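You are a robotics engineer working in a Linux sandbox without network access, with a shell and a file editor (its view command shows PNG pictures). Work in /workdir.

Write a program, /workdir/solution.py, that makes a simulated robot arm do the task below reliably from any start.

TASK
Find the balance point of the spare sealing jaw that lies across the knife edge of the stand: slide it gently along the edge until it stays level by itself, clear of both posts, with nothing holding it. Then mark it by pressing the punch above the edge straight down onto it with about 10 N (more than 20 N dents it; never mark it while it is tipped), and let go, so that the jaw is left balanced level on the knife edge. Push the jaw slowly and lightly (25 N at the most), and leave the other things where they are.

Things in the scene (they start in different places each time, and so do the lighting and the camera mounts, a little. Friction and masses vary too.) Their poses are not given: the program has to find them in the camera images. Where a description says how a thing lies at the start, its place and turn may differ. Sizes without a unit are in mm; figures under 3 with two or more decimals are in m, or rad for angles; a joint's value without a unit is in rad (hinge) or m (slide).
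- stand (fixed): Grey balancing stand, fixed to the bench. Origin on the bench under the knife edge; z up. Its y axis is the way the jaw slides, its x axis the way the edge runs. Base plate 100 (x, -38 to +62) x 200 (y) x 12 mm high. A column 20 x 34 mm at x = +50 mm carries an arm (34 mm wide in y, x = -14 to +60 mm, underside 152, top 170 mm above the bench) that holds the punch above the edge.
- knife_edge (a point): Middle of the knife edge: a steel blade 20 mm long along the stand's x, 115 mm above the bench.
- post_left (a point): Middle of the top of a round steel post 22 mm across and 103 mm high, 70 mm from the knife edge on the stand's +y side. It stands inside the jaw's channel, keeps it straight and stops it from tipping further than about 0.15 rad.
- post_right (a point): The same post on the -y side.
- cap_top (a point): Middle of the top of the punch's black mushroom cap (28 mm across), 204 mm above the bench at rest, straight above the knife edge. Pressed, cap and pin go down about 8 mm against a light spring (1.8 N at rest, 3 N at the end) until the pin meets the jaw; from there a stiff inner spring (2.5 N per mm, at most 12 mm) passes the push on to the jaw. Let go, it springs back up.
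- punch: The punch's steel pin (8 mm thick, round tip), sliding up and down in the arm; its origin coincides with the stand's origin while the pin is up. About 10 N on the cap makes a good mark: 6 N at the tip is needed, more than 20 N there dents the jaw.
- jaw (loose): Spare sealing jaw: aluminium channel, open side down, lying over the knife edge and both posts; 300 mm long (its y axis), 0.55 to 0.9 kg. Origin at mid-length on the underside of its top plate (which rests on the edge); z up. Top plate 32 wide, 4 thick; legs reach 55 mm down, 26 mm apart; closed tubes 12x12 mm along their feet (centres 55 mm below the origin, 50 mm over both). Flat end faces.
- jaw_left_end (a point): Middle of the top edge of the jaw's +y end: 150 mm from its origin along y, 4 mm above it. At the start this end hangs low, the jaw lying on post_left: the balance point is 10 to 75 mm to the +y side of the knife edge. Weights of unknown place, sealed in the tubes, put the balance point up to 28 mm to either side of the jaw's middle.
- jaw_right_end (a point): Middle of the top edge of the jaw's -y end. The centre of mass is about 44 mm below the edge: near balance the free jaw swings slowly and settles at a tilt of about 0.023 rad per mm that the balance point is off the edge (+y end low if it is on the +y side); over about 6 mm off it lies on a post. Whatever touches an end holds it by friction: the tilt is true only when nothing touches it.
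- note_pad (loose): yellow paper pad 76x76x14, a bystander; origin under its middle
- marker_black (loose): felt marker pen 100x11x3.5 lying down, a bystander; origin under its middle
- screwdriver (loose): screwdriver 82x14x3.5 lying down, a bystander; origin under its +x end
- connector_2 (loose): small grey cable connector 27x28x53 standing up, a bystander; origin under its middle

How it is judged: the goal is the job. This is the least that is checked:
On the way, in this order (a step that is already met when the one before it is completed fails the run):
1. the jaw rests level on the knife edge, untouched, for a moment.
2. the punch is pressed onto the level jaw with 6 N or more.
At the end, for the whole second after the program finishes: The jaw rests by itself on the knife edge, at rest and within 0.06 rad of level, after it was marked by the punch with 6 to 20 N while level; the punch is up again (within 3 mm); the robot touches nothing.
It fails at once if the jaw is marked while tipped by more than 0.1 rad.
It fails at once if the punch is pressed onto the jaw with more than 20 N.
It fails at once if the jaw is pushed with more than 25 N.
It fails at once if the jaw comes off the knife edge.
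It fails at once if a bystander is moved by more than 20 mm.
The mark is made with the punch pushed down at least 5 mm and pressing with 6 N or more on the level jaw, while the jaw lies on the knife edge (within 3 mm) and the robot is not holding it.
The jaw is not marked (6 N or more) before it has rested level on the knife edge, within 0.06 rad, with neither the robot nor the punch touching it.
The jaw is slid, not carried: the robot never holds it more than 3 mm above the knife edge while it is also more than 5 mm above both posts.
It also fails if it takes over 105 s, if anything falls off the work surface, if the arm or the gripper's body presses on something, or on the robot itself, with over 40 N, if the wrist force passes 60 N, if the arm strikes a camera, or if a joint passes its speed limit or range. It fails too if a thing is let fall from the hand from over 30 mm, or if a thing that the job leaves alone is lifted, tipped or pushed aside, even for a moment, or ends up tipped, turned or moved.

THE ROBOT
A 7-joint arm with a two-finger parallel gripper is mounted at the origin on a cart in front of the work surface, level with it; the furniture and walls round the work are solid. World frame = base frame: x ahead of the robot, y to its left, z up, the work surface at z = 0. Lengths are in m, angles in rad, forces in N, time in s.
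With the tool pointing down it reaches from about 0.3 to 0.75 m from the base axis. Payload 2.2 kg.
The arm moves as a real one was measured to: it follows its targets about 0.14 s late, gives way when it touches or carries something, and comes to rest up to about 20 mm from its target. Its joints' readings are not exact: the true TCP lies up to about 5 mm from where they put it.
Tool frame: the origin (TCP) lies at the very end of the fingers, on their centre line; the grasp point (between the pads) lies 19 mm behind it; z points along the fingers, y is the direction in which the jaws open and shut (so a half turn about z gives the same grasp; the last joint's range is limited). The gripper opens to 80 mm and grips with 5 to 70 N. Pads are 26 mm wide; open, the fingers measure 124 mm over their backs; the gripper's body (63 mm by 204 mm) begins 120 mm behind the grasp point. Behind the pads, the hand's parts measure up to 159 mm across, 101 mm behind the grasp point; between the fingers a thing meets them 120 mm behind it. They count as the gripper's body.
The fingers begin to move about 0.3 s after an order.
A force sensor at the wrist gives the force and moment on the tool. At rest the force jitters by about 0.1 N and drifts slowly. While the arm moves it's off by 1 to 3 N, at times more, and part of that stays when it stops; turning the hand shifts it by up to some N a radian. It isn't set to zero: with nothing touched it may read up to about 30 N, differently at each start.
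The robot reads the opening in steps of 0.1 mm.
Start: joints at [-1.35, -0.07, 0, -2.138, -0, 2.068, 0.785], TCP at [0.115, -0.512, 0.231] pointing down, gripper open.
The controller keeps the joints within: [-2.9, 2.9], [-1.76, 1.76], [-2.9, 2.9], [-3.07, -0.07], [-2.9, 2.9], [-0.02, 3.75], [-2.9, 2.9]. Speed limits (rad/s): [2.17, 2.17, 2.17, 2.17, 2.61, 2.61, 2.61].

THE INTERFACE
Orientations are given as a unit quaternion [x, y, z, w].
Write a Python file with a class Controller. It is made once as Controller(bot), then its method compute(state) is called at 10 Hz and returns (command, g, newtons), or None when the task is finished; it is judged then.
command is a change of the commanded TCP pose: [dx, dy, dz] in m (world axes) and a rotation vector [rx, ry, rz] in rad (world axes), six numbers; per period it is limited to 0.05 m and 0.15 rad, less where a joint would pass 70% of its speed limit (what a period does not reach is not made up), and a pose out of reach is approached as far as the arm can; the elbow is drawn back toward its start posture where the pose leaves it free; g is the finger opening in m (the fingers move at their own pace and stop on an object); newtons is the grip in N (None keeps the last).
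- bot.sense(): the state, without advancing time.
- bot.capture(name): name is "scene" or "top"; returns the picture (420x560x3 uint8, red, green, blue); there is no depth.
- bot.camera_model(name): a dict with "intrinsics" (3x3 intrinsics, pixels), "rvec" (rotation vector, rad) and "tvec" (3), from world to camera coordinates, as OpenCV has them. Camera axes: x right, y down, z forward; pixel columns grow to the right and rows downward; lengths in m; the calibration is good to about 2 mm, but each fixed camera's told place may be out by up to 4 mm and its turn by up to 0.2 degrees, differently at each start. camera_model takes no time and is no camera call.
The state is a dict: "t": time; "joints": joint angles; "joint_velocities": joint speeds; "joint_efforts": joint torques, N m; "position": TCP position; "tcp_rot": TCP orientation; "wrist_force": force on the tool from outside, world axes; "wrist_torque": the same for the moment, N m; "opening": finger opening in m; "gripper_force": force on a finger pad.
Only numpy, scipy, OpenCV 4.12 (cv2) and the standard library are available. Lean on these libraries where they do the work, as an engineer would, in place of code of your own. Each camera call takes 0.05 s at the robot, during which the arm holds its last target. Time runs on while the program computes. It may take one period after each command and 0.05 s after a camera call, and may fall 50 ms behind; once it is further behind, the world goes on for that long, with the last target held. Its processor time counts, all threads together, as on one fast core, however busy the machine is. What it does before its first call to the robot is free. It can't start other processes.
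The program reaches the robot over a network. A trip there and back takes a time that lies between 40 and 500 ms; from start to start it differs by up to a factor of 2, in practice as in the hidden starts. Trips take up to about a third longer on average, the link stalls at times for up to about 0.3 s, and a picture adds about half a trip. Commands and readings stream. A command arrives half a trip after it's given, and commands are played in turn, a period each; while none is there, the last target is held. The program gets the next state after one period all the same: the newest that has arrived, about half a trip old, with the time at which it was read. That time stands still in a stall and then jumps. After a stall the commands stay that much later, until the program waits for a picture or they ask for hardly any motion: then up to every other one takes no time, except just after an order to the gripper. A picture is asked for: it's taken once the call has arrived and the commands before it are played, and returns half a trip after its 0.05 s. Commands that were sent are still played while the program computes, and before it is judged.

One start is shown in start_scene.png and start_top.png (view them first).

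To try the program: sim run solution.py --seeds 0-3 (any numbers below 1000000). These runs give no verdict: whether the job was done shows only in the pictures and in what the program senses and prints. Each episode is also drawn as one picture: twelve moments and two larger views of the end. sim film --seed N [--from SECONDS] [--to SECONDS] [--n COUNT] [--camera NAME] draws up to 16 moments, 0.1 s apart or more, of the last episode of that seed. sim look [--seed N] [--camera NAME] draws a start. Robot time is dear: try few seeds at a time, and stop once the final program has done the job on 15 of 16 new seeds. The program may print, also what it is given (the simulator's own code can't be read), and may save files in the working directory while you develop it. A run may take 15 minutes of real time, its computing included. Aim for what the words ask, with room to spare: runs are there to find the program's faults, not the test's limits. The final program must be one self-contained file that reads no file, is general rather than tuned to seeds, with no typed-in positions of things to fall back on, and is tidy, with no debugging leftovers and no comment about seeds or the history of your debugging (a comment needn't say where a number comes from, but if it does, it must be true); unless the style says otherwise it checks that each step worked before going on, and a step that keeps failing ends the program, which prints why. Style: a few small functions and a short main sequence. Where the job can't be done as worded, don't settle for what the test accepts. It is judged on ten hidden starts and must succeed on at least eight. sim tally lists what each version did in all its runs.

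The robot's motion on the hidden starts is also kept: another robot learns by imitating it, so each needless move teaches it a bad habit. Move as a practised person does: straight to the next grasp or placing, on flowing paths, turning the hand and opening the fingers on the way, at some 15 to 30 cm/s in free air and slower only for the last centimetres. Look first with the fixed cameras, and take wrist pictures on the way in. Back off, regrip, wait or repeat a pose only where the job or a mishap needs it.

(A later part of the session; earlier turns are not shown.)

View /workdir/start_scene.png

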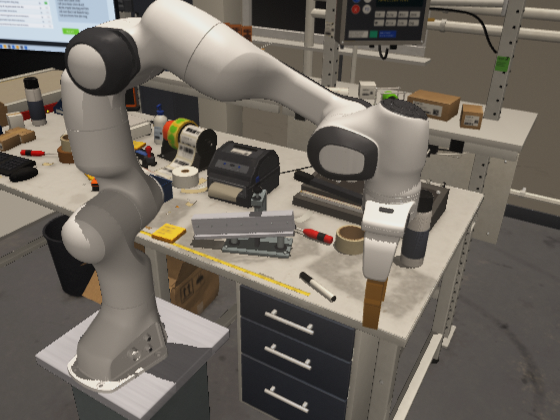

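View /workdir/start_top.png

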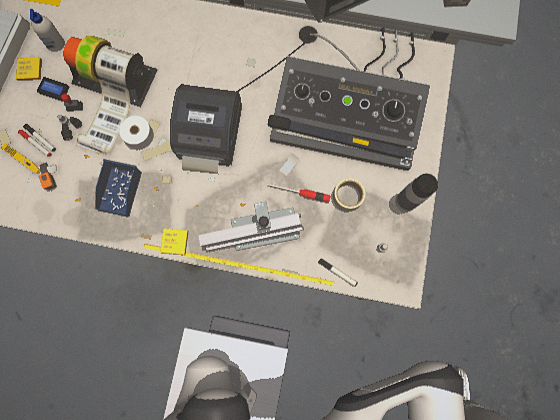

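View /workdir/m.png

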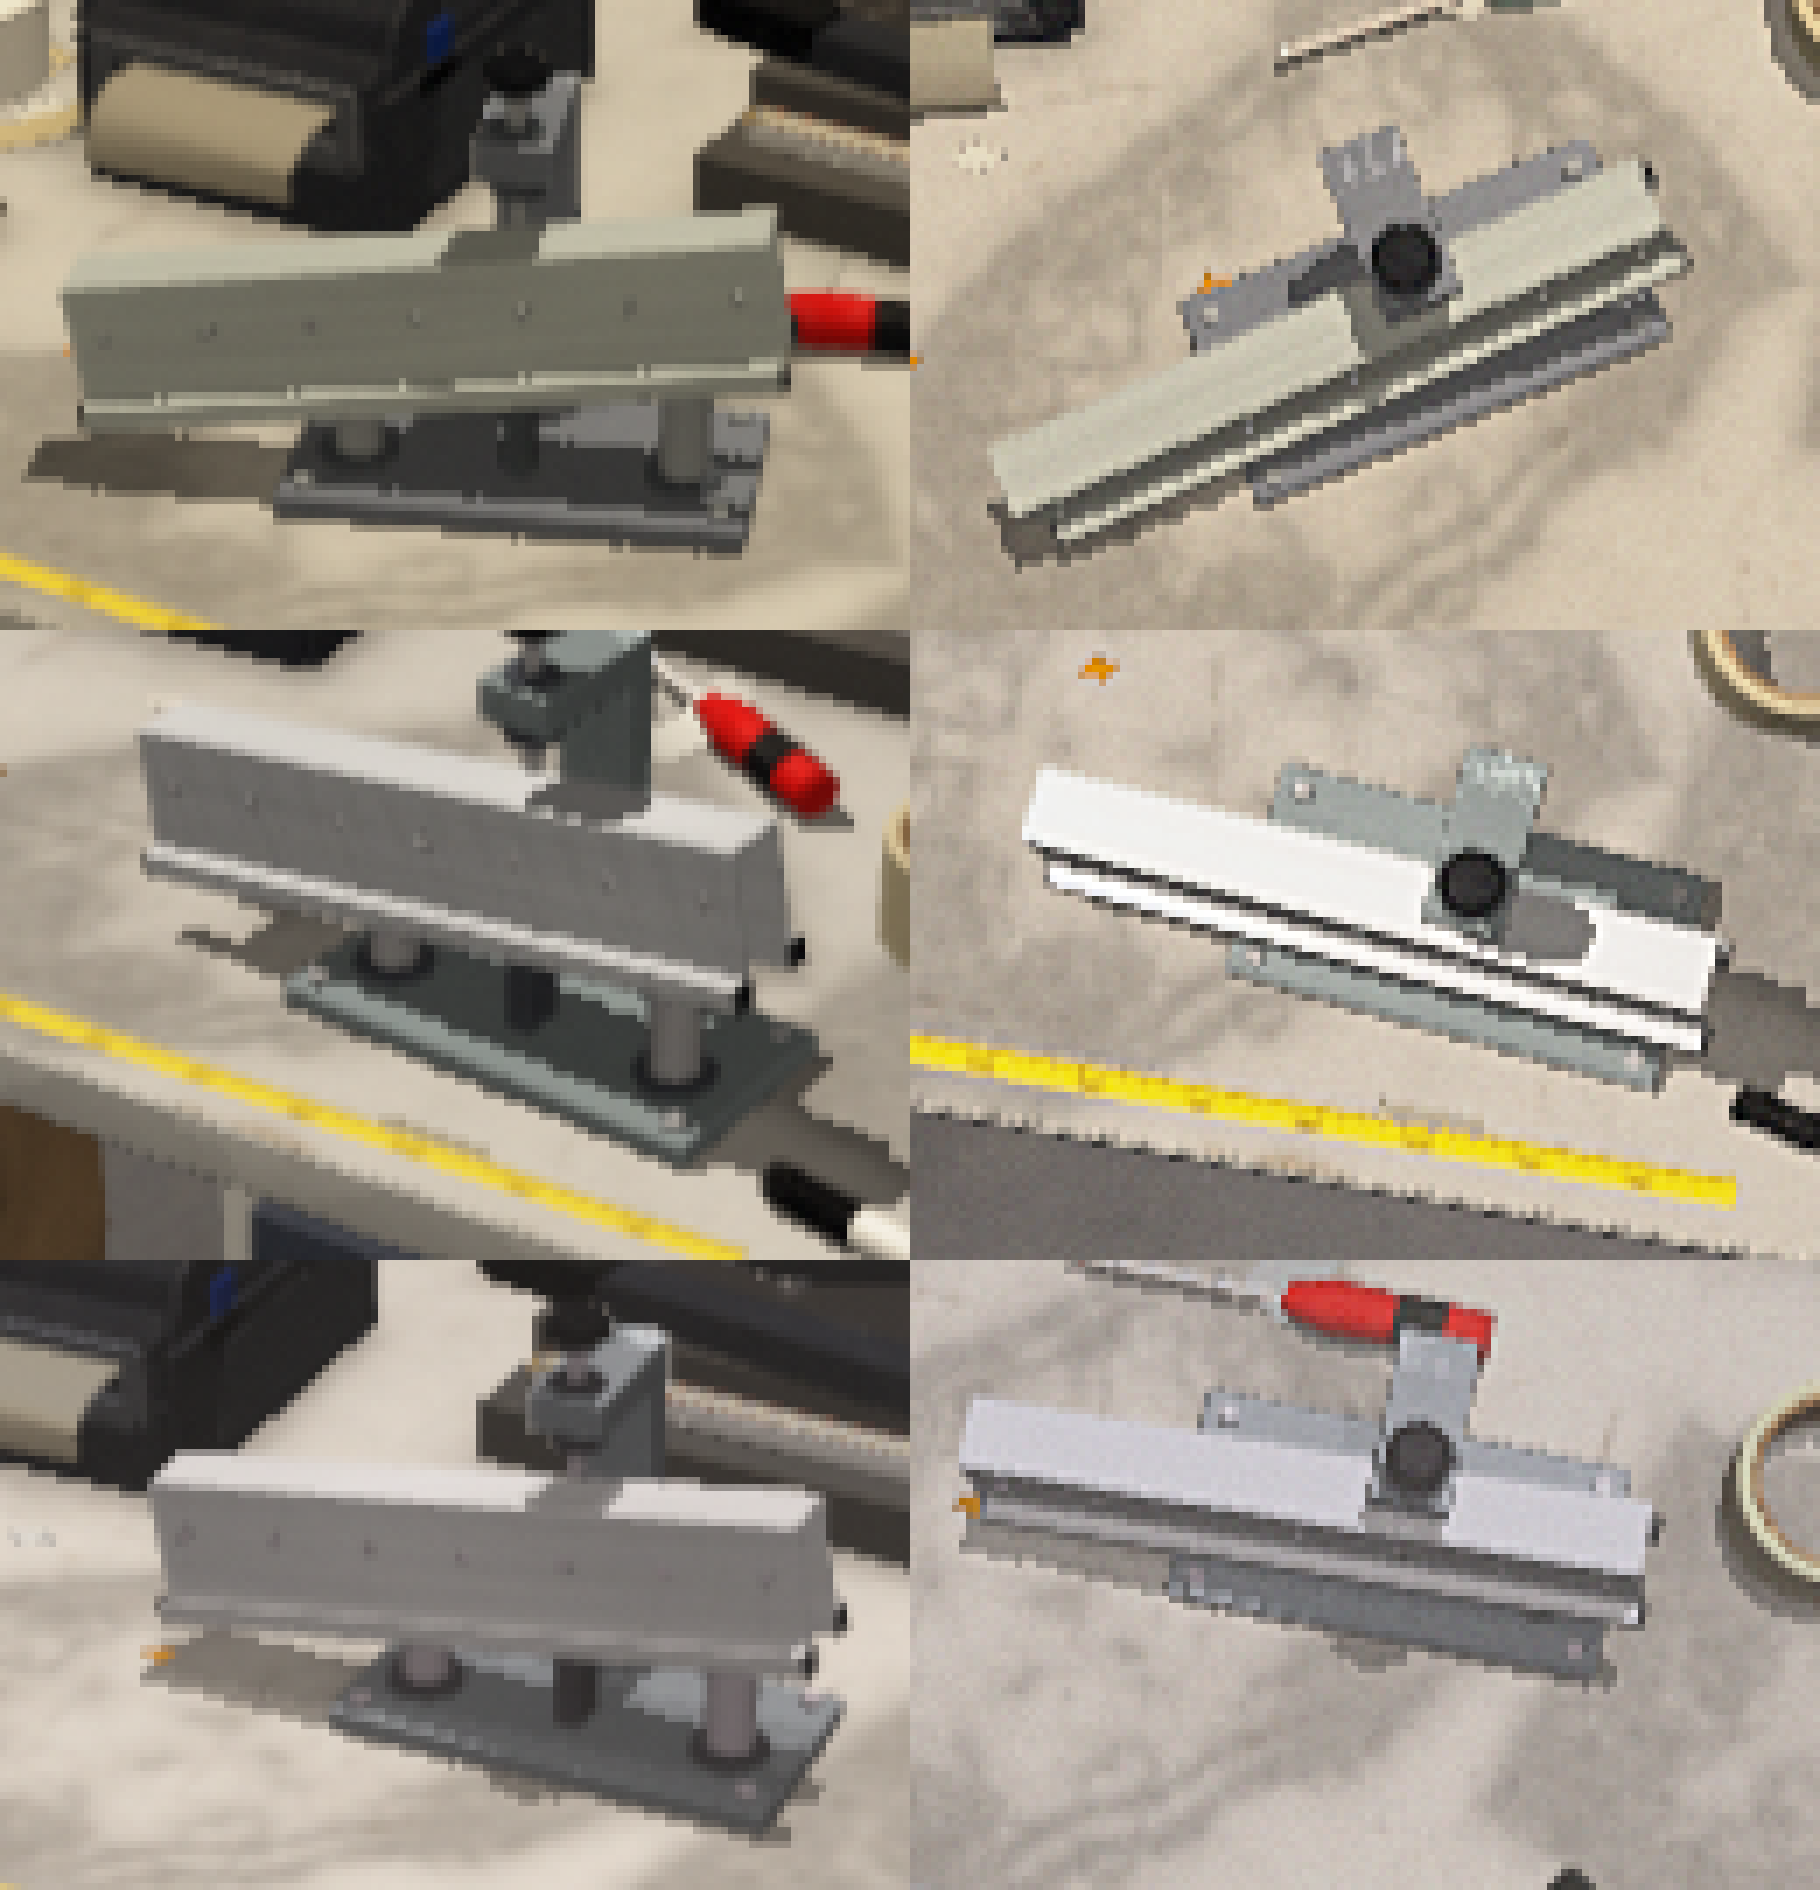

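```bash
cd /workdir; cat > vis.py <<'E'
import itertools

import cv2
import numpy as np
from scipy.optimize import least_squares
from scipy.spatial.transform import Rotation

# Geometry (m). Boxes are (low corner, high corner) in the stand's or the jaw's frame.
STAND_BOXES = 1e-3 * np.array([[[-38, -100, 0], [62, 100, 12]],
                               [[40, -17, 12], [60, 17, 152]],
                               [[-14, -17, 152], [60, 17, 170]]])
JAW_BOXES = 1e-3 * np.array([[[-16, -150, -55], [16, 150, 4]],
                             [[-25, -150, -61], [-16, 150, -49]],
                             [[16, -150, -61], [25, 150, -49]]])
EDGE_Z, CAP_Z, CAP_RADIUS = 0.115, 0.204, 0.014
POST_TILT = 0.147

# A layout is a vector: the stand's place and turn; the jaw's slide along itself, its tilt
# (+y end low is positive), skew and sideways play; each camera's picture shift in pixels.
X, Y, YAW, SLIDE, TILT, SKEW, PLAY = range(7)
SHIFT = {"scene": slice(7, 9), "top": slice(9, 11)}


def turn(*vector):
    return cv2.Rodrigues(np.array(vector, float))[0]


def frames(layout):
    """Rotation and origin of the stand and of the jaw in the world."""
    stand, origin = turn(0, 0, layout[YAW]), np.array([layout[X], layout[Y], 0])
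    jaw = stand @ turn(0, 0, layout[SKEW]) @ turn(-layout[TILT], 0, 0)
    return (stand, origin), (jaw, origin + [0, 0, EDGE_Z] + jaw @ [layout[PLAY], layout[SLIDE], 0])


def edge_pieces(boxes, length=0.025, samples=5):
    """The boxes' edges cut into short pieces: points [piece, sample, xyz]."""
    pieces = []
    for box, axis, i, j in itertools.product(boxes, range(3), (0, 1), (0, 1)):
        span = box[1, axis] - box[0, axis]
        count = max(1, round(span / length))
        points = np.empty((count * samples, 3))
        points[:, axis] = box[0, axis] + span * (np.arange(len(points)) + 1) / (len(points) + 1)
        points[:, axis - 1], points[:, axis - 2] = box[i, axis - 1], box[j, axis - 2]
        if span > 0.015:
            pieces.append(points.reshape(count, samples, 3))
    return np.concatenate(pieces)


PIECES = edge_pieces(STAND_BOXES), edge_pieces(JAW_BOXES)
ON_JAW = np.repeat([False, True], [len(p) for p in PIECES])


def outline(layout):
    return np.concatenate([p @ rot.T + origin for p, (rot, origin) in zip(PIECES, frames(layout))])


class View:
    """One picture with its camera model."""

    def __init__(self, bot, name):
        self.name, self.image = name, bot.capture(name).astype(np.float32)
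        model = bot.camera_model(name)
        rot = turn(*model["rvec"])
        self.eye = -rot.T @ model["tvec"]
        self.matrix = model["intrinsics"] @ rot
        self.gradient = [cv2.Sobel(self.image, -1, *d, scale=1 / 8) for d in ((1, 0), (0, 1))]

    def project(self, points, layout):
        p = (points - self.eye) @ self.matrix.T
        return p[..., :2] / p[..., 2:] + layout[SHIFT[self.name]]

    def visible(self, layout):
        """Which edge pieces no box hides."""
        points, seen = outline(layout)[:, ::2], True
        for boxes, (rot, origin) in zip((STAND_BOXES, JAW_BOXES), frames(layout)):
            start, ray = (points - origin) @ rot, (self.eye - points) @ rot
            for low, high in boxes:
                a, b = (low + 1e-4 - start) / ray, (high - 1e-4 - start) / ray
                leave = np.maximum(a, b).min(-1)
                seen = seen & ((np.minimum(a, b).max(-1) > leave) | (leave < 0)).all(1)
        return seen

    def contrast(self, pixels, offsets):
        """Contrast across each piece, moved by each offset along its normal; and the normals."""
        along = pixels[:, -1] - pixels[:, 0]
        normal = along[:, ::-1] * [1, -1] / (np.linalg.norm(along, axis=1, keepdims=True) + 1e-9)
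        at = pixels[:, None] + np.multiply.outer(normal, offsets).transpose(0, 2, 1)[:, :, None]
        grid = at.reshape(len(at), -1, 2).astype(np.float32)
        across = sum(cv2.remap(g, grid, None, cv2.INTER_CUBIC) * n[:, None, None]
                     for g, n in zip(self.gradient, normal.T))
        return np.linalg.norm(across.reshape(*at.shape[:3], 3).mean(2), axis=-1), normal


def best_match(views, layouts, use=True):
    """The layout, of several alike, whose edges lie on the most contrast."""
    points, score = np.array([outline(l) for l in layouts]), 0
    for view in views:
        seen = view.visible(layouts[len(layouts) // 2]) & use
        pixels = view.project(points[:, seen], layouts[0])
        contrast, _ = view.contrast(pixels.reshape(-1, *pixels.shape[2:]), [0.0])
        score = score + np.sqrt(contrast).reshape(len(layouts), -1).mean(1)
    return layouts[np.argmax(score)], score.max()


def variants(layout, index, values):
    layouts = np.tile(layout, (len(values), 1))
    layouts[:, index] = values
    return layouts


def find_edges(view, layout, use, reach):
    """Pieces with a picture edge within reach pixels: index, normal, the edge's place along it."""
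    index = np.flatnonzero(view.visible(layout) & use)
    pixels = view.project(outline(layout)[index], layout)
    offsets = np.linspace(-reach, reach, 31)
    contrast, normal = view.contrast(pixels, offsets)
    inner = contrast[:, 1:-1]
    peaks = (inner >= contrast[:, :-2]) & (inner > contrast[:, 2:]) & (inner > 4)
    best = (peaks * np.sqrt(inner) * np.exp(-(offsets[1:-1] / reach) ** 2)).argmax(1)
    place = (pixels.mean(1) * normal).sum(1) + offsets[1:-1][best]
    found = peaks.any(1)
    return index[found], normal[found], place[found], len(index)


def refine(views, layout, slack, use=True, reaches=(2.5, 1.5, 1.2)):
    """Fit the layout's entries named in slack (index: how far it may be out) to the edges.
    Returns the layout and the share of the visible edges that agree with it."""
    free, spread = list(slack), np.array(list(slack.values()))
    prior, layout = layout[free], layout.copy()

    def misfit(values):
        layout[free] = prior + values * spread
        middles = outline(layout)[:, 2]
        return np.concatenate([((v.project(middles[i], layout) * n).sum(1) - place) / 0.3
                               for v, (i, n, place, _) in zip(views, edges)] + [values])

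    values = np.zeros(len(free))
    for reach in reaches:
        edges = [find_edges(v, layout, use, reach) for v in views]
        values = least_squares(misfit, values, loss="soft_l1", max_nfev=8, ftol=1e-3).x
        errors = misfit(values)[:-len(free)]
    return layout, np.sum(np.abs(errors) < 2) / sum(e[3] for e in edges)


def cap_candidates(top, count=4):
    """Places within reach where the top picture shows a dark disc of the cap's size."""
    step = 0.002
    grid = np.mgrid[0.25:0.8:step, -0.5:0.5:step, CAP_Z:CAP_Z + 1].reshape(3, 275, -1).transpose(1, 2, 0)
    plan = cv2.remap(top.image.max(2), top.project(grid, np.zeros(11)).astype(np.float32), None, cv2.INTER_LINEAR)
    radius = np.hypot(*np.mgrid[-9:10, -9:10]) * step
    match = cv2.matchTemplate(np.log(plan + 20), (radius > CAP_RADIUS).astype(np.float32), cv2.TM_CCOEFF_NORMED)
    peaks = np.argwhere(match == cv2.dilate(match, np.ones((15, 15))))
    peaks = peaks[np.argsort(-match[tuple(peaks.T)])[:count]]
    return grid[tuple(peaks.T + 9)][:, :2]


def locate(scene, top):
    """Find the stand and the jaw lying on its left post."""
    guesses = []
    for place in cap_candidates(top):
        layout = np.r_[place, 0, 0.04, POST_TILT, np.zeros(6)]
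        guesses.append(best_match([top], variants(layout, YAW, np.arange(-1, 1.01, 0.025))))
    layout = max(guesses, key=lambda g: g[1])[0]
    layout, _ = best_match([top], variants(layout, SLIDE, np.arange(-0.03, 0.11, 0.002)))
    layout, _ = best_match([scene], variants(layout, SHIFT["scene"], np.mgrid[-5:6, -5:6].reshape(2, -1).T))
    layout[SHIFT["top"]] = 0
    pixel = {i: 1.5 for i in range(7, 11)}
    layout, _ = refine([scene, top], layout, {X: .02, Y: .02, YAW: .1, SLIDE: .02, 7: 3, 8: 3, 9: 3, 10: 3})
    return refine([scene, top], layout, {X: .02, Y: .02, YAW: .1, SLIDE: .02, TILT:.05, SKEW: .01, PLAY: .001, **pixel})
E
cat > t1.py <<'E'
import pickle,glob,os,time
from vis import *
np.set_printoptions(precision=4,suppress=True,linewidth=200)
class B:
    def __init__(s,d): s.d=d
    def capture(s,n): return s.d[n]
    def camera_model(s,n): return s.d[n+'_m']
def draw(v,l,k=4):
    c=np.round(v.project(np.array([l[0],l[1]+.02,.09]),l)).astype(int)-[75,50]
    im=cv2.resize(v.image[c[1]:c[1]+100,c[0]:c[0]+150].astype(np.uint8),None,fx=k,fy=k,interpolation=cv2.INTER_CUBIC)
    for p in v.project(outline(l)[v.visible(l)],l):
        for q in p[::2]: cv2.circle(im,tuple(np.round((q-c+.5)*k-.5).astype(int).tolist()),1,(255,0,0),-1)
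    return im
if __name__=='__main__':
  T=[]
  for f in sorted(glob.glob('d/s_*.pkl'),key=os.path.getmtime):
    b=B(pickle.load(open(f,'rb'))); t=time.process_time()
    vs=[View(b,n) for n in('scene','top')]
    l,q=locate(*vs); print(l,round(q,2),round(time.process_time()-t,2), np.linalg.norm(cap_candidates(vs[1])-l[:2],axis=1))
    T.append(np.hstack([draw(v,l,3) for v in vs]))
  cv2.imwrite('m.png',np.vstack([np.hstack(T[i:i+2]) for i in range(0,12,2)])[...,::-1])
E
OMP_NUM_THREADS=1 python3 t1.py
```

View /workdir/m.png

```text
[  0.5098  -0.047    0.3747   0.0442   0.1539  -0.0022   0.0023 -10.0053  -7.1359  -6.2688  -2.0708] 0.6 0.21 [0.4563 0.0199 0.2924 0.15  ]
[  0.5183  -0.0042  -0.1396   0.0642   0.1521  -0.0013   0.0036  -3.5576 -11.0273  -2.9964 -10.4839] 0.7 0.2 [0.3707 0.0329 0.1618 0.4353]
[  0.4253  -0.1431  -0.0987   0.0455   0.1466   0.0012   0.0035  -6.4206 -12.0727  -7.0209 -10.1694] 0.67 0.17 [0.0368 0.5523 0.2107 0.596 ]
[ 0.4605 -0.0872  0.1498  0.0436  0.118   0.0247  0.0009 -6.3741 -2.5513  0.6694  3.8137] 0.58 0.16 [0.466  0.0128 0.1642 0.5266]
[ 0.5402 -0.1301 -0.0972  0.0422  0.1563 -0.0128 -0.0007 -6.3742 -4.811  -0.0437  0.2077] 0.6 0.16 [0.0047 0.492  0.0853 0.2463]
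[ 0.4788 -0.0348  0.0059  0.0408  0.117   0.004   0.0013 -5.1873 -4.3899  0.0095  0.2741] 0.54 0.16 [0.0029 0.4127 0.1305 0.3194]
[ 0.5609 -0.1303  0.0556  0.0478  0.1546  0.0022  0.0037 -3.804  -5.7533  1.3037 -4.0437] 0.54 0.16 [0.5114 0.0131 0.2334 0.2553]
[ 0.5409  0.0051 -0.024   0.0581  0.1552  0.0003  0.0028 -5.5087 -7.0831 -1.5943 -4.8121] 0.61 0.17 [0.3839 0.014  0.1121 0.3642]
[ 0.5191 -0.0897  0.2723  0.0587  0.1547  0.0001  0.0009  0.0274 -2.1658  4.4475  4.705 ] 0.6 0.18 [0.4615 0.2614 0.0703 0.0214]
[ 0.4436  0.0028  0.2806  0.0466  0.1572 -0.0009  0.0009 -4.9434 -3.6926  0.0736  2.3554] 0.61 0.19 [0.4168 0.0077 0.2116 0.2308]
[ 0.5004 -0.1011 -0.075   0.0434  0.1643  0.0026  0.0012 -6.1001 -4.3456 -1.1219 -1.4361] 0.63 0.19 [0.475  0.0062 0.1305 0.2756]
[ 0.458  -0.0691 -0.1295  0.0519  0.1512 -0.0003  0.0022 -5.6075 -7.5805 -1.4536 -6.9376] 0.65 0.17 [0.4679 0.0219 0.142  0.507 ]
```

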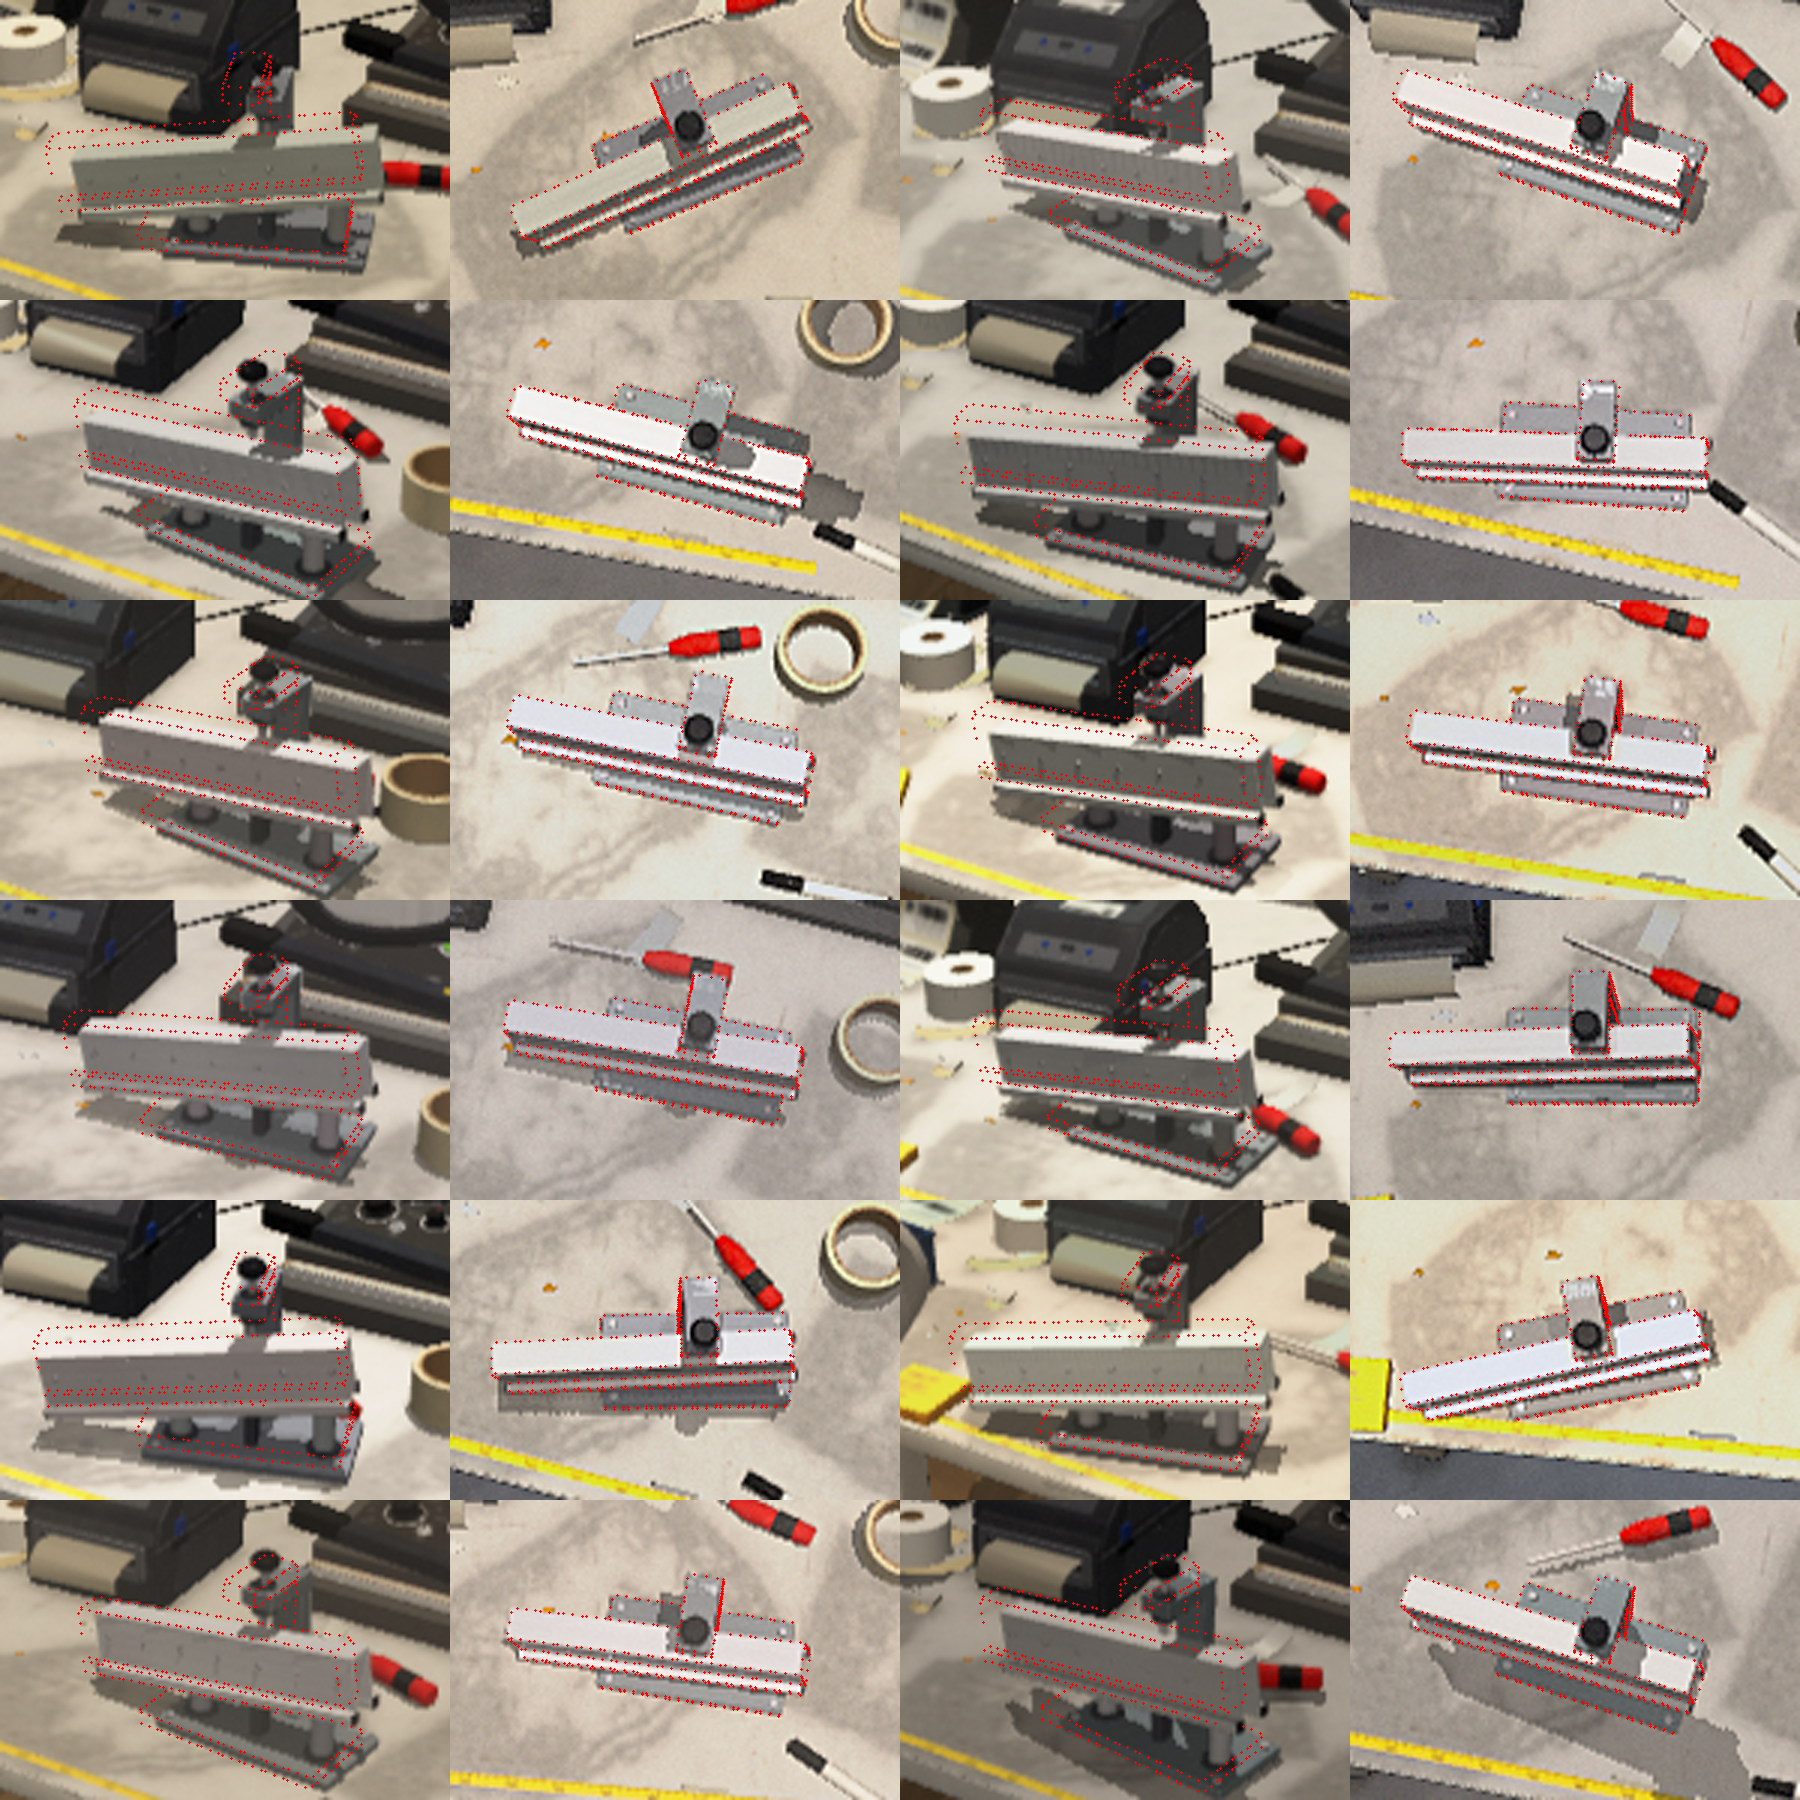

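```bash
cd /workdir; python3 - <<'E'
s=open('vis.py').read()
s=s.replace("pixels = view.project(points[:, seen], layouts[0])","pixels = np.array([view.project(p[seen], l) for p, l in zip(points, layouts)])")
s=s.replace("cv2.TM_CCOEFF_NORMED)\n","cv2.TM_CCOEFF_NORMED)\n    match *= np.sqrt(np.maximum(cv2.matchTemplate(np.log(plan + 20), ring - ring.mean(), cv2.TM_CCORR), 0))\n")
s=s.replace("""    radius = np.hypot(*np.mgrid[-9:10, -9:10]) * step
""","""    ring = (np.hypot(*np.mgrid[-9:10, -9:10]) * step > CAP_RADIUS - step / 2).astype(np.float32)
""").replace("(radius > CAP_RADIUS).astype(np.float32), cv2","ring, cv2").replace("count=4","count=8")
open('vis.py','w').write(s)
E
OMP_NUM_THREADS=1 python3 t1.py
```

View /workdir/m.png

```text
[ 0.5206 -0.0336  0.3717  0.0441  0.1497 -0.0002  0.0011 -0.0467 -0.2742 -1.8357  1.118 ] 0.78 0.26 [0.44   0.0073 0.1478 0.3068 0.1747 0.2645 0.4985 0.2374]
[ 0.5464  0.0056 -0.1356  0.0611  0.1478 -0.0073  0.0019 -1.0704 -0.6193 -1.4218 -1.2838] 0.82 0.26 [0.3519 0.1543 0.0047 0.1297 0.2695 0.4541 0.2137 0.4476]
[ 0.4487 -0.1211 -0.0942  0.0475  0.1468 -0.0075  0.002  -1.4883 -0.3126 -0.9111 -1.675 ] 0.87 0.26 [0.5244 0.0054 0.1854 0.2897 0.6011 0.1407 0.0839 0.337 ]
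[ 0.4613 -0.0903  0.1693  0.0407  0.1517  0.0013  0.0019 -3.7234  1.6574 -0.4566  4.1763] 0.81 0.24 [0.4684 0.1631 0.0133 0.5629 0.1369 0.2519 0.3094 0.5911]
[ 0.5394 -0.135  -0.1052  0.0411  0.1508 -0.0029 -0.0002 -2.3787 -0.7994 -1.9384 -0.1528] 0.81 0.23 [0.0078 0.4969 0.0853 0.2541 0.1496 0.5889 0.2551 0.2653]
[ 0.479  -0.0242  0.0074  0.0388  0.1469 -0.0019  0.0015  2.2068  0.8783  3.2335  0.8608] 0.73 0.25 [0.4037 0.1356 0.0102 0.1919 0.33   0.1883 0.4959 0.4849]
[ 0.5731 -0.1391  0.0518  0.0468  0.1512  0.0052  0.0023 -3.6069 -2.1037 -2.5284 -1.3956] 0.71 0.25 [0.5171 0.0091 0.2293 0.5893 0.5896 0.6089 0.0614 0.1819]
[ 0.5549  0.0113 -0.0209  0.0577  0.148  -0.0035  0.0014  0.4822  0.6492  0.4779 -0.6327] 0.73 0.23 [0.3728 0.0016 0.1141 0.1205 0.316  0.3733 0.4484 0.3369]
[ 0.4943 -0.1019  0.2756  0.0592  0.1457  0.0027  0.0026  3.2533 -1.3606  2.5953 -3.6995] 0.78 0.25 [0.4828 0.0822 0.0151 0.2461 0.1399 0.2467 0.5698 0.2894]
[ 0.4351  0.0003  0.2814  0.0441  0.1539 -0.0009  0.002  -0.163  -1.5525 -0.3573 -0.2365] 0.72 0.25 [0.4239 0.2163 0.0019 0.2123 0.3703 0.4438 0.4888 0.2398]
[ 0.5066 -0.1016 -0.0748  0.043   0.1483  0.0047  0.0012 -1.7215 -1.472  -1.4482  0.5241] 0.81 0.24 [0.1251 0.4729 0.0062 0.276  0.5683 0.2393 0.1466 0.5928]
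[ 0.4871 -0.0616 -0.1307  0.0528  0.1461 -0.0008  0.0009 -1.9577  1.3555 -0.7025  2.7219] 0.82 0.24 [0.0092 0.4503 0.1182 0.2184 0.5261 0.2086 0.2715 0.4089]
```

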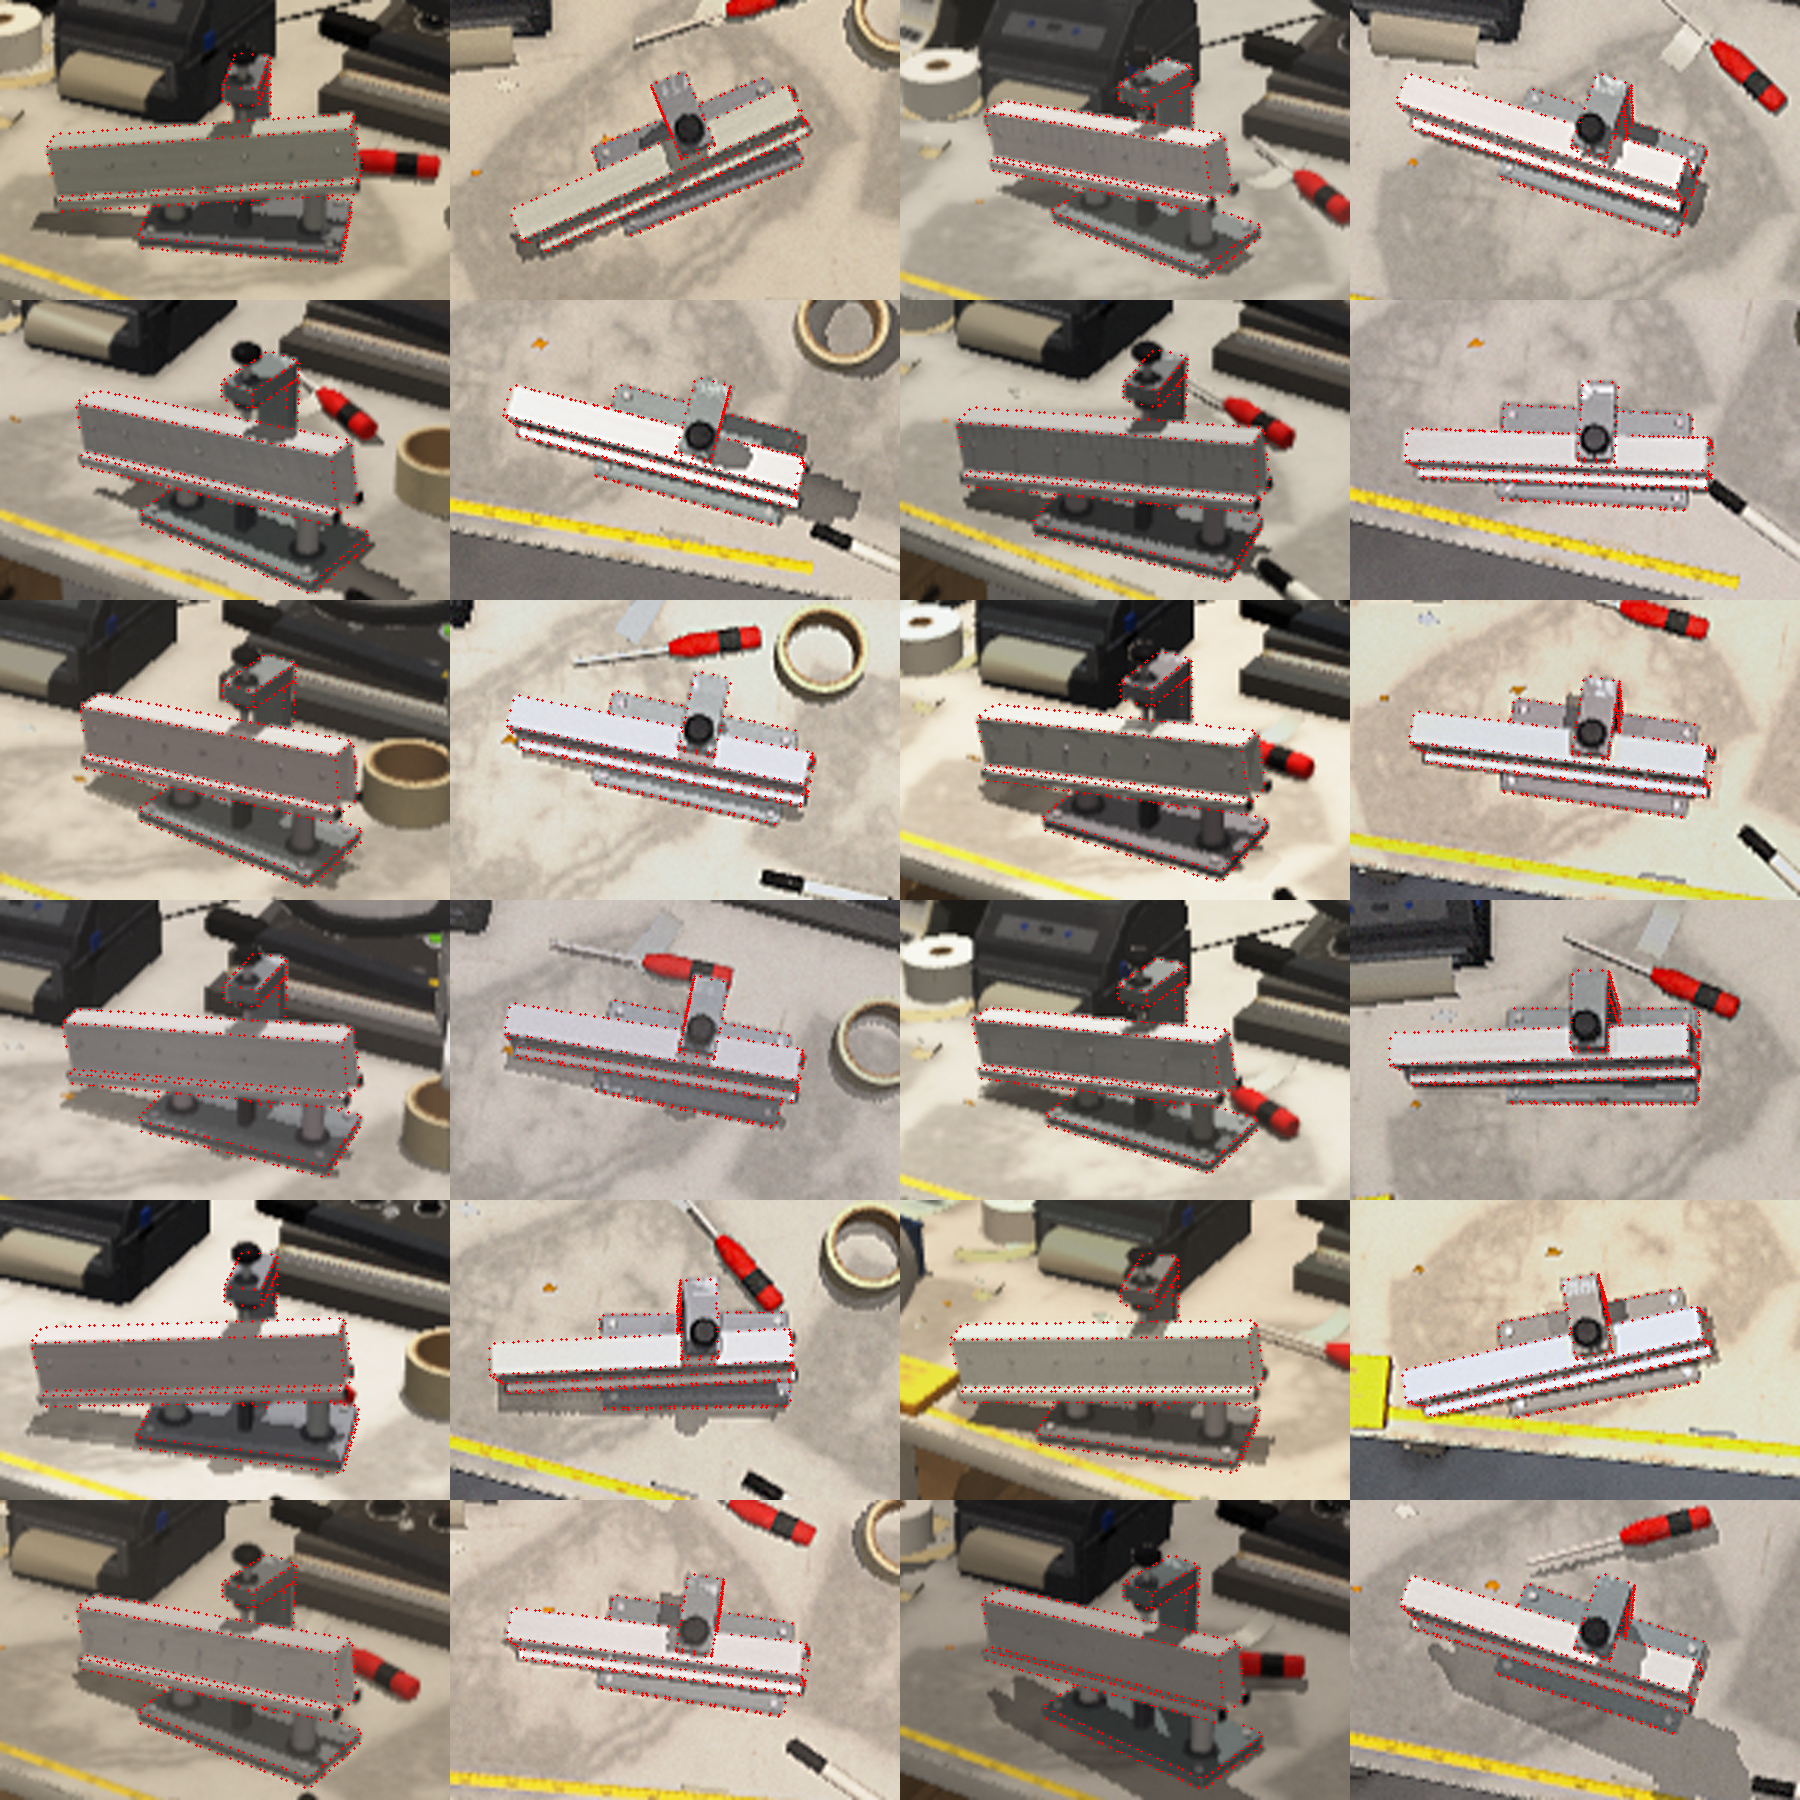

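```bash
cd /workdir; python3 - <<'E'
s=open('vis.py').read()
s=s.replace("""    prior, layout = layout[free], layout.copy()
""","""    prior, layout = layout[free], layout.copy()
    prior[np.array(free) > PLAY] = 0
    values = (layout[free] - prior) / spread
""").replace("    values = np.zeros(len(free))\n","")
s=s.replace("[((v.project(middles[i], layout) * n).sum(1) - place) / 0.3","[np.arcsinh(((v.project(middles[i], layout) * n).sum(1) - place) / 0.3)")
s=s.replace('loss="soft_l1", ','').replace("np.abs(errors) < 2","np.abs(errors) < 1.5")
a=s.index('    layout[SHIFT["top"]] = 0')
s=s[:a]+'''    slack = {X: 0.05, Y: 0.05, YAW: 0.1, SLIDE: 0.02, TILT: 0.003, SKEW: 0.005, PLAY: 0.001}
    return refine([scene, top], layout, slack | dict.fromkeys(range(7, 11), 0.4), reaches=(2.5, 2, 1.5, 1.2))
'''
open('vis.py','w').write(s)
E
OMP_NUM_THREADS=1 python3 t1.py | cut -c1-110
cat vis.py > e1.py; cat >> e1.py <<'E'
import pickle
class Controller:
    def __init__(s,bot):
        s.bot=bot; s.g=s.run(); s.log=[]; s.pics=[]
    def compute(s,st):
        s.st=st
        c=next(s.g,None)
        if c is None:
            pickle.dump((s.log,s.pics,s.l),open('/workdir/d/e1_%d.pkl'%(s.l[0]*1e4),'wb')); print(s.l); return None
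        s.log.append((s.bot.sense()['t'],st,s.cmd.copy()))
        return c,0.0,20
    def to(s,p,rv=np.zeros(3)):
        d=p-s.cmd; s.cmd=p.copy(); return np.r_[d,rv]
    def lin(s,d,n):
        for i in range(n): yield s.to(s.cmd+np.array(d)/n)
    def pic(s,n):
        s.pics.append((len(s.log),{n:s.bot.capture(n),n+'_m':s.bot.camera_model(n)},s.bot.sense()))
    def run(s):
        l,q=locate(View(s.bot,'scene'),View(s.bot,'top')); s.l=l
        (S,o),(J,jo)=frames(l)
        s.cmd=s.st['position'].copy()
        goal=jo+J@[0,.15,.004]+S@[0,.04,-.012]
        rv=(Rotation.from_matrix(S@np.diag([1,-1,-1]))*Rotation.from_quat(s.st['tcp_rot']).inv()).as_rotvec()
        P=[s.cmd.copy(),(s.cmd+goal)/2,goal.copy(),goal]; P[1][2]=.26;P[2][2]=.28
        N=40;u0=0
        for i in range(1,N+1):
            t=i/N;u=t*t*(3-2*t)
            yield s.to((1-u)**3*P[0]+3*u*(1-u)**2*P[1]+3*u*u*(1-u)*P[2]+u**3*P[3],rv*(u-u0));u0=u
        yield from s.lin([0,0,0],15)
        yield from s.lin(goal-s.st['position'],5)
        yield from s.lin([0,0,0],12)
        s.pic('scene');s.pic('top')
        y=S[:,1]
        yield from s.lin(-y*.05,25)
        yield from s.lin([0,0,0],8)
        for k in range(7):
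            yield from s.lin(y*.014,4)
            yield from s.lin([0,0,0],2)
            for j in range(6):
                s.pic('scene'); yield s.to(s.cmd)
            s.pic('top')
            yield from s.lin(-y*.021,10)
            yield from s.lin([0,0,0],8)
E
sim run e1.py --seeds 0; ls d pics
```

```text
[ 0.5193 -0.0308  0.3725  0.044   0.1482 -0.0004  0.001   0.9427 -0.2254 -0.8303  0.5861] 0.78 0.25 [0.4378 0.
[ 0.5492  0.0112 -0.1387  0.0601  0.1458 -0.0036  0.0018 -0.0056  0.1728 -0.0469 -0.131 ] 0.84 0.29 [0.3457 0.
[ 0.4512 -0.1168 -0.096   0.0477  0.1458 -0.0049  0.002  -0.4965  0.4869  0.3601 -0.6562] 0.87 0.24 [0.5195 0.
[ 0.4482 -0.089   0.1713  0.0411  0.1507  0.0011  0.0023 -0.7911 -0.1967  0.9028  0.17  ] 0.8 0.27 [0.4731 0.1
[ 0.5378 -0.1284 -0.1068  0.0416  0.1496 -0.0008  0.0013 -0.3488 -0.2864  0.3236  0.1101] 0.83 0.25 [0.0018 0.
[ 0.4777 -0.0332  0.0056  0.039   0.1469 -0.0006  0.0014 -0.292  -0.0968  0.4863  0.0129] 0.77 0.25 [0.4125 0.
[ 0.5756 -0.127   0.0588  0.0452  0.1469 -0.0004  0.0019 -0.2693 -0.7641  0.3026  0.1358] 0.74 0.25 [0.5048 0.
[ 0.5559  0.0098 -0.0209  0.0578  0.1476 -0.0031  0.0013 -0.1131  0.6326  0.002  -0.3272] 0.73 0.25 [0.3739 0.
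[ 0.506  -0.1062  0.275   0.059   0.1461  0.0011  0.0021 -0.0552  0.0753  0.1438 -0.4057] 0.76 0.23 [0.4819 0.
[ 0.4371  0.0024  0.2826  0.0442  0.1496 -0.0001  0.002  -0.0842 -1.0109  0.311   0.4451] 0.76 0.25 [0.421  0.
[ 0.5058 -0.0966 -0.0729  0.0431  0.1469  0.0033  0.0012 -0.0485 -1.0861  0.2387  0.4383] 0.84 0.23 [0.1286 0.
[ 0.4789 -0.0606 -0.1293  0.053   0.148  -0.0021  0.0009 -0.131   0.2182  0.1269  0.1092] 0.83 0.22 [0.0011 0.
seed 0: ran (55.1 s, 0.2 s of it while the program computed)
  peaks (forces smoothed over 0.04 s; joint_speed as a share of its limit): {'wrist_N': 4.0, 'joint_speed': 0.42}
  printed:
    [ 0.54922833  0.01118386 -0.13874346  0.06010747  0.14584259 -0.00362244
      0.00175674 -0.00556681  0.17283478 -0.04691932 -0.13096101]
seed 0 drawn, picture: /workdir/pics/film_13_0.png
1 run
d:
e1_5492.pkl
s_0a5dfe.pkl
s_294759.pkl
s_31811b.pkl
s_4fb97a.pkl
s_644e5c.pkl
s_7a0ad7.pkl
s_7a8a4e.pkl
s_b29a6d.pkl
s_c15b60.pkl
s_c67afb.pkl
s_ce6064.pkl
s_f28904.pkl

pics:
film_13_0.png
look_1.png
look_2.png
```

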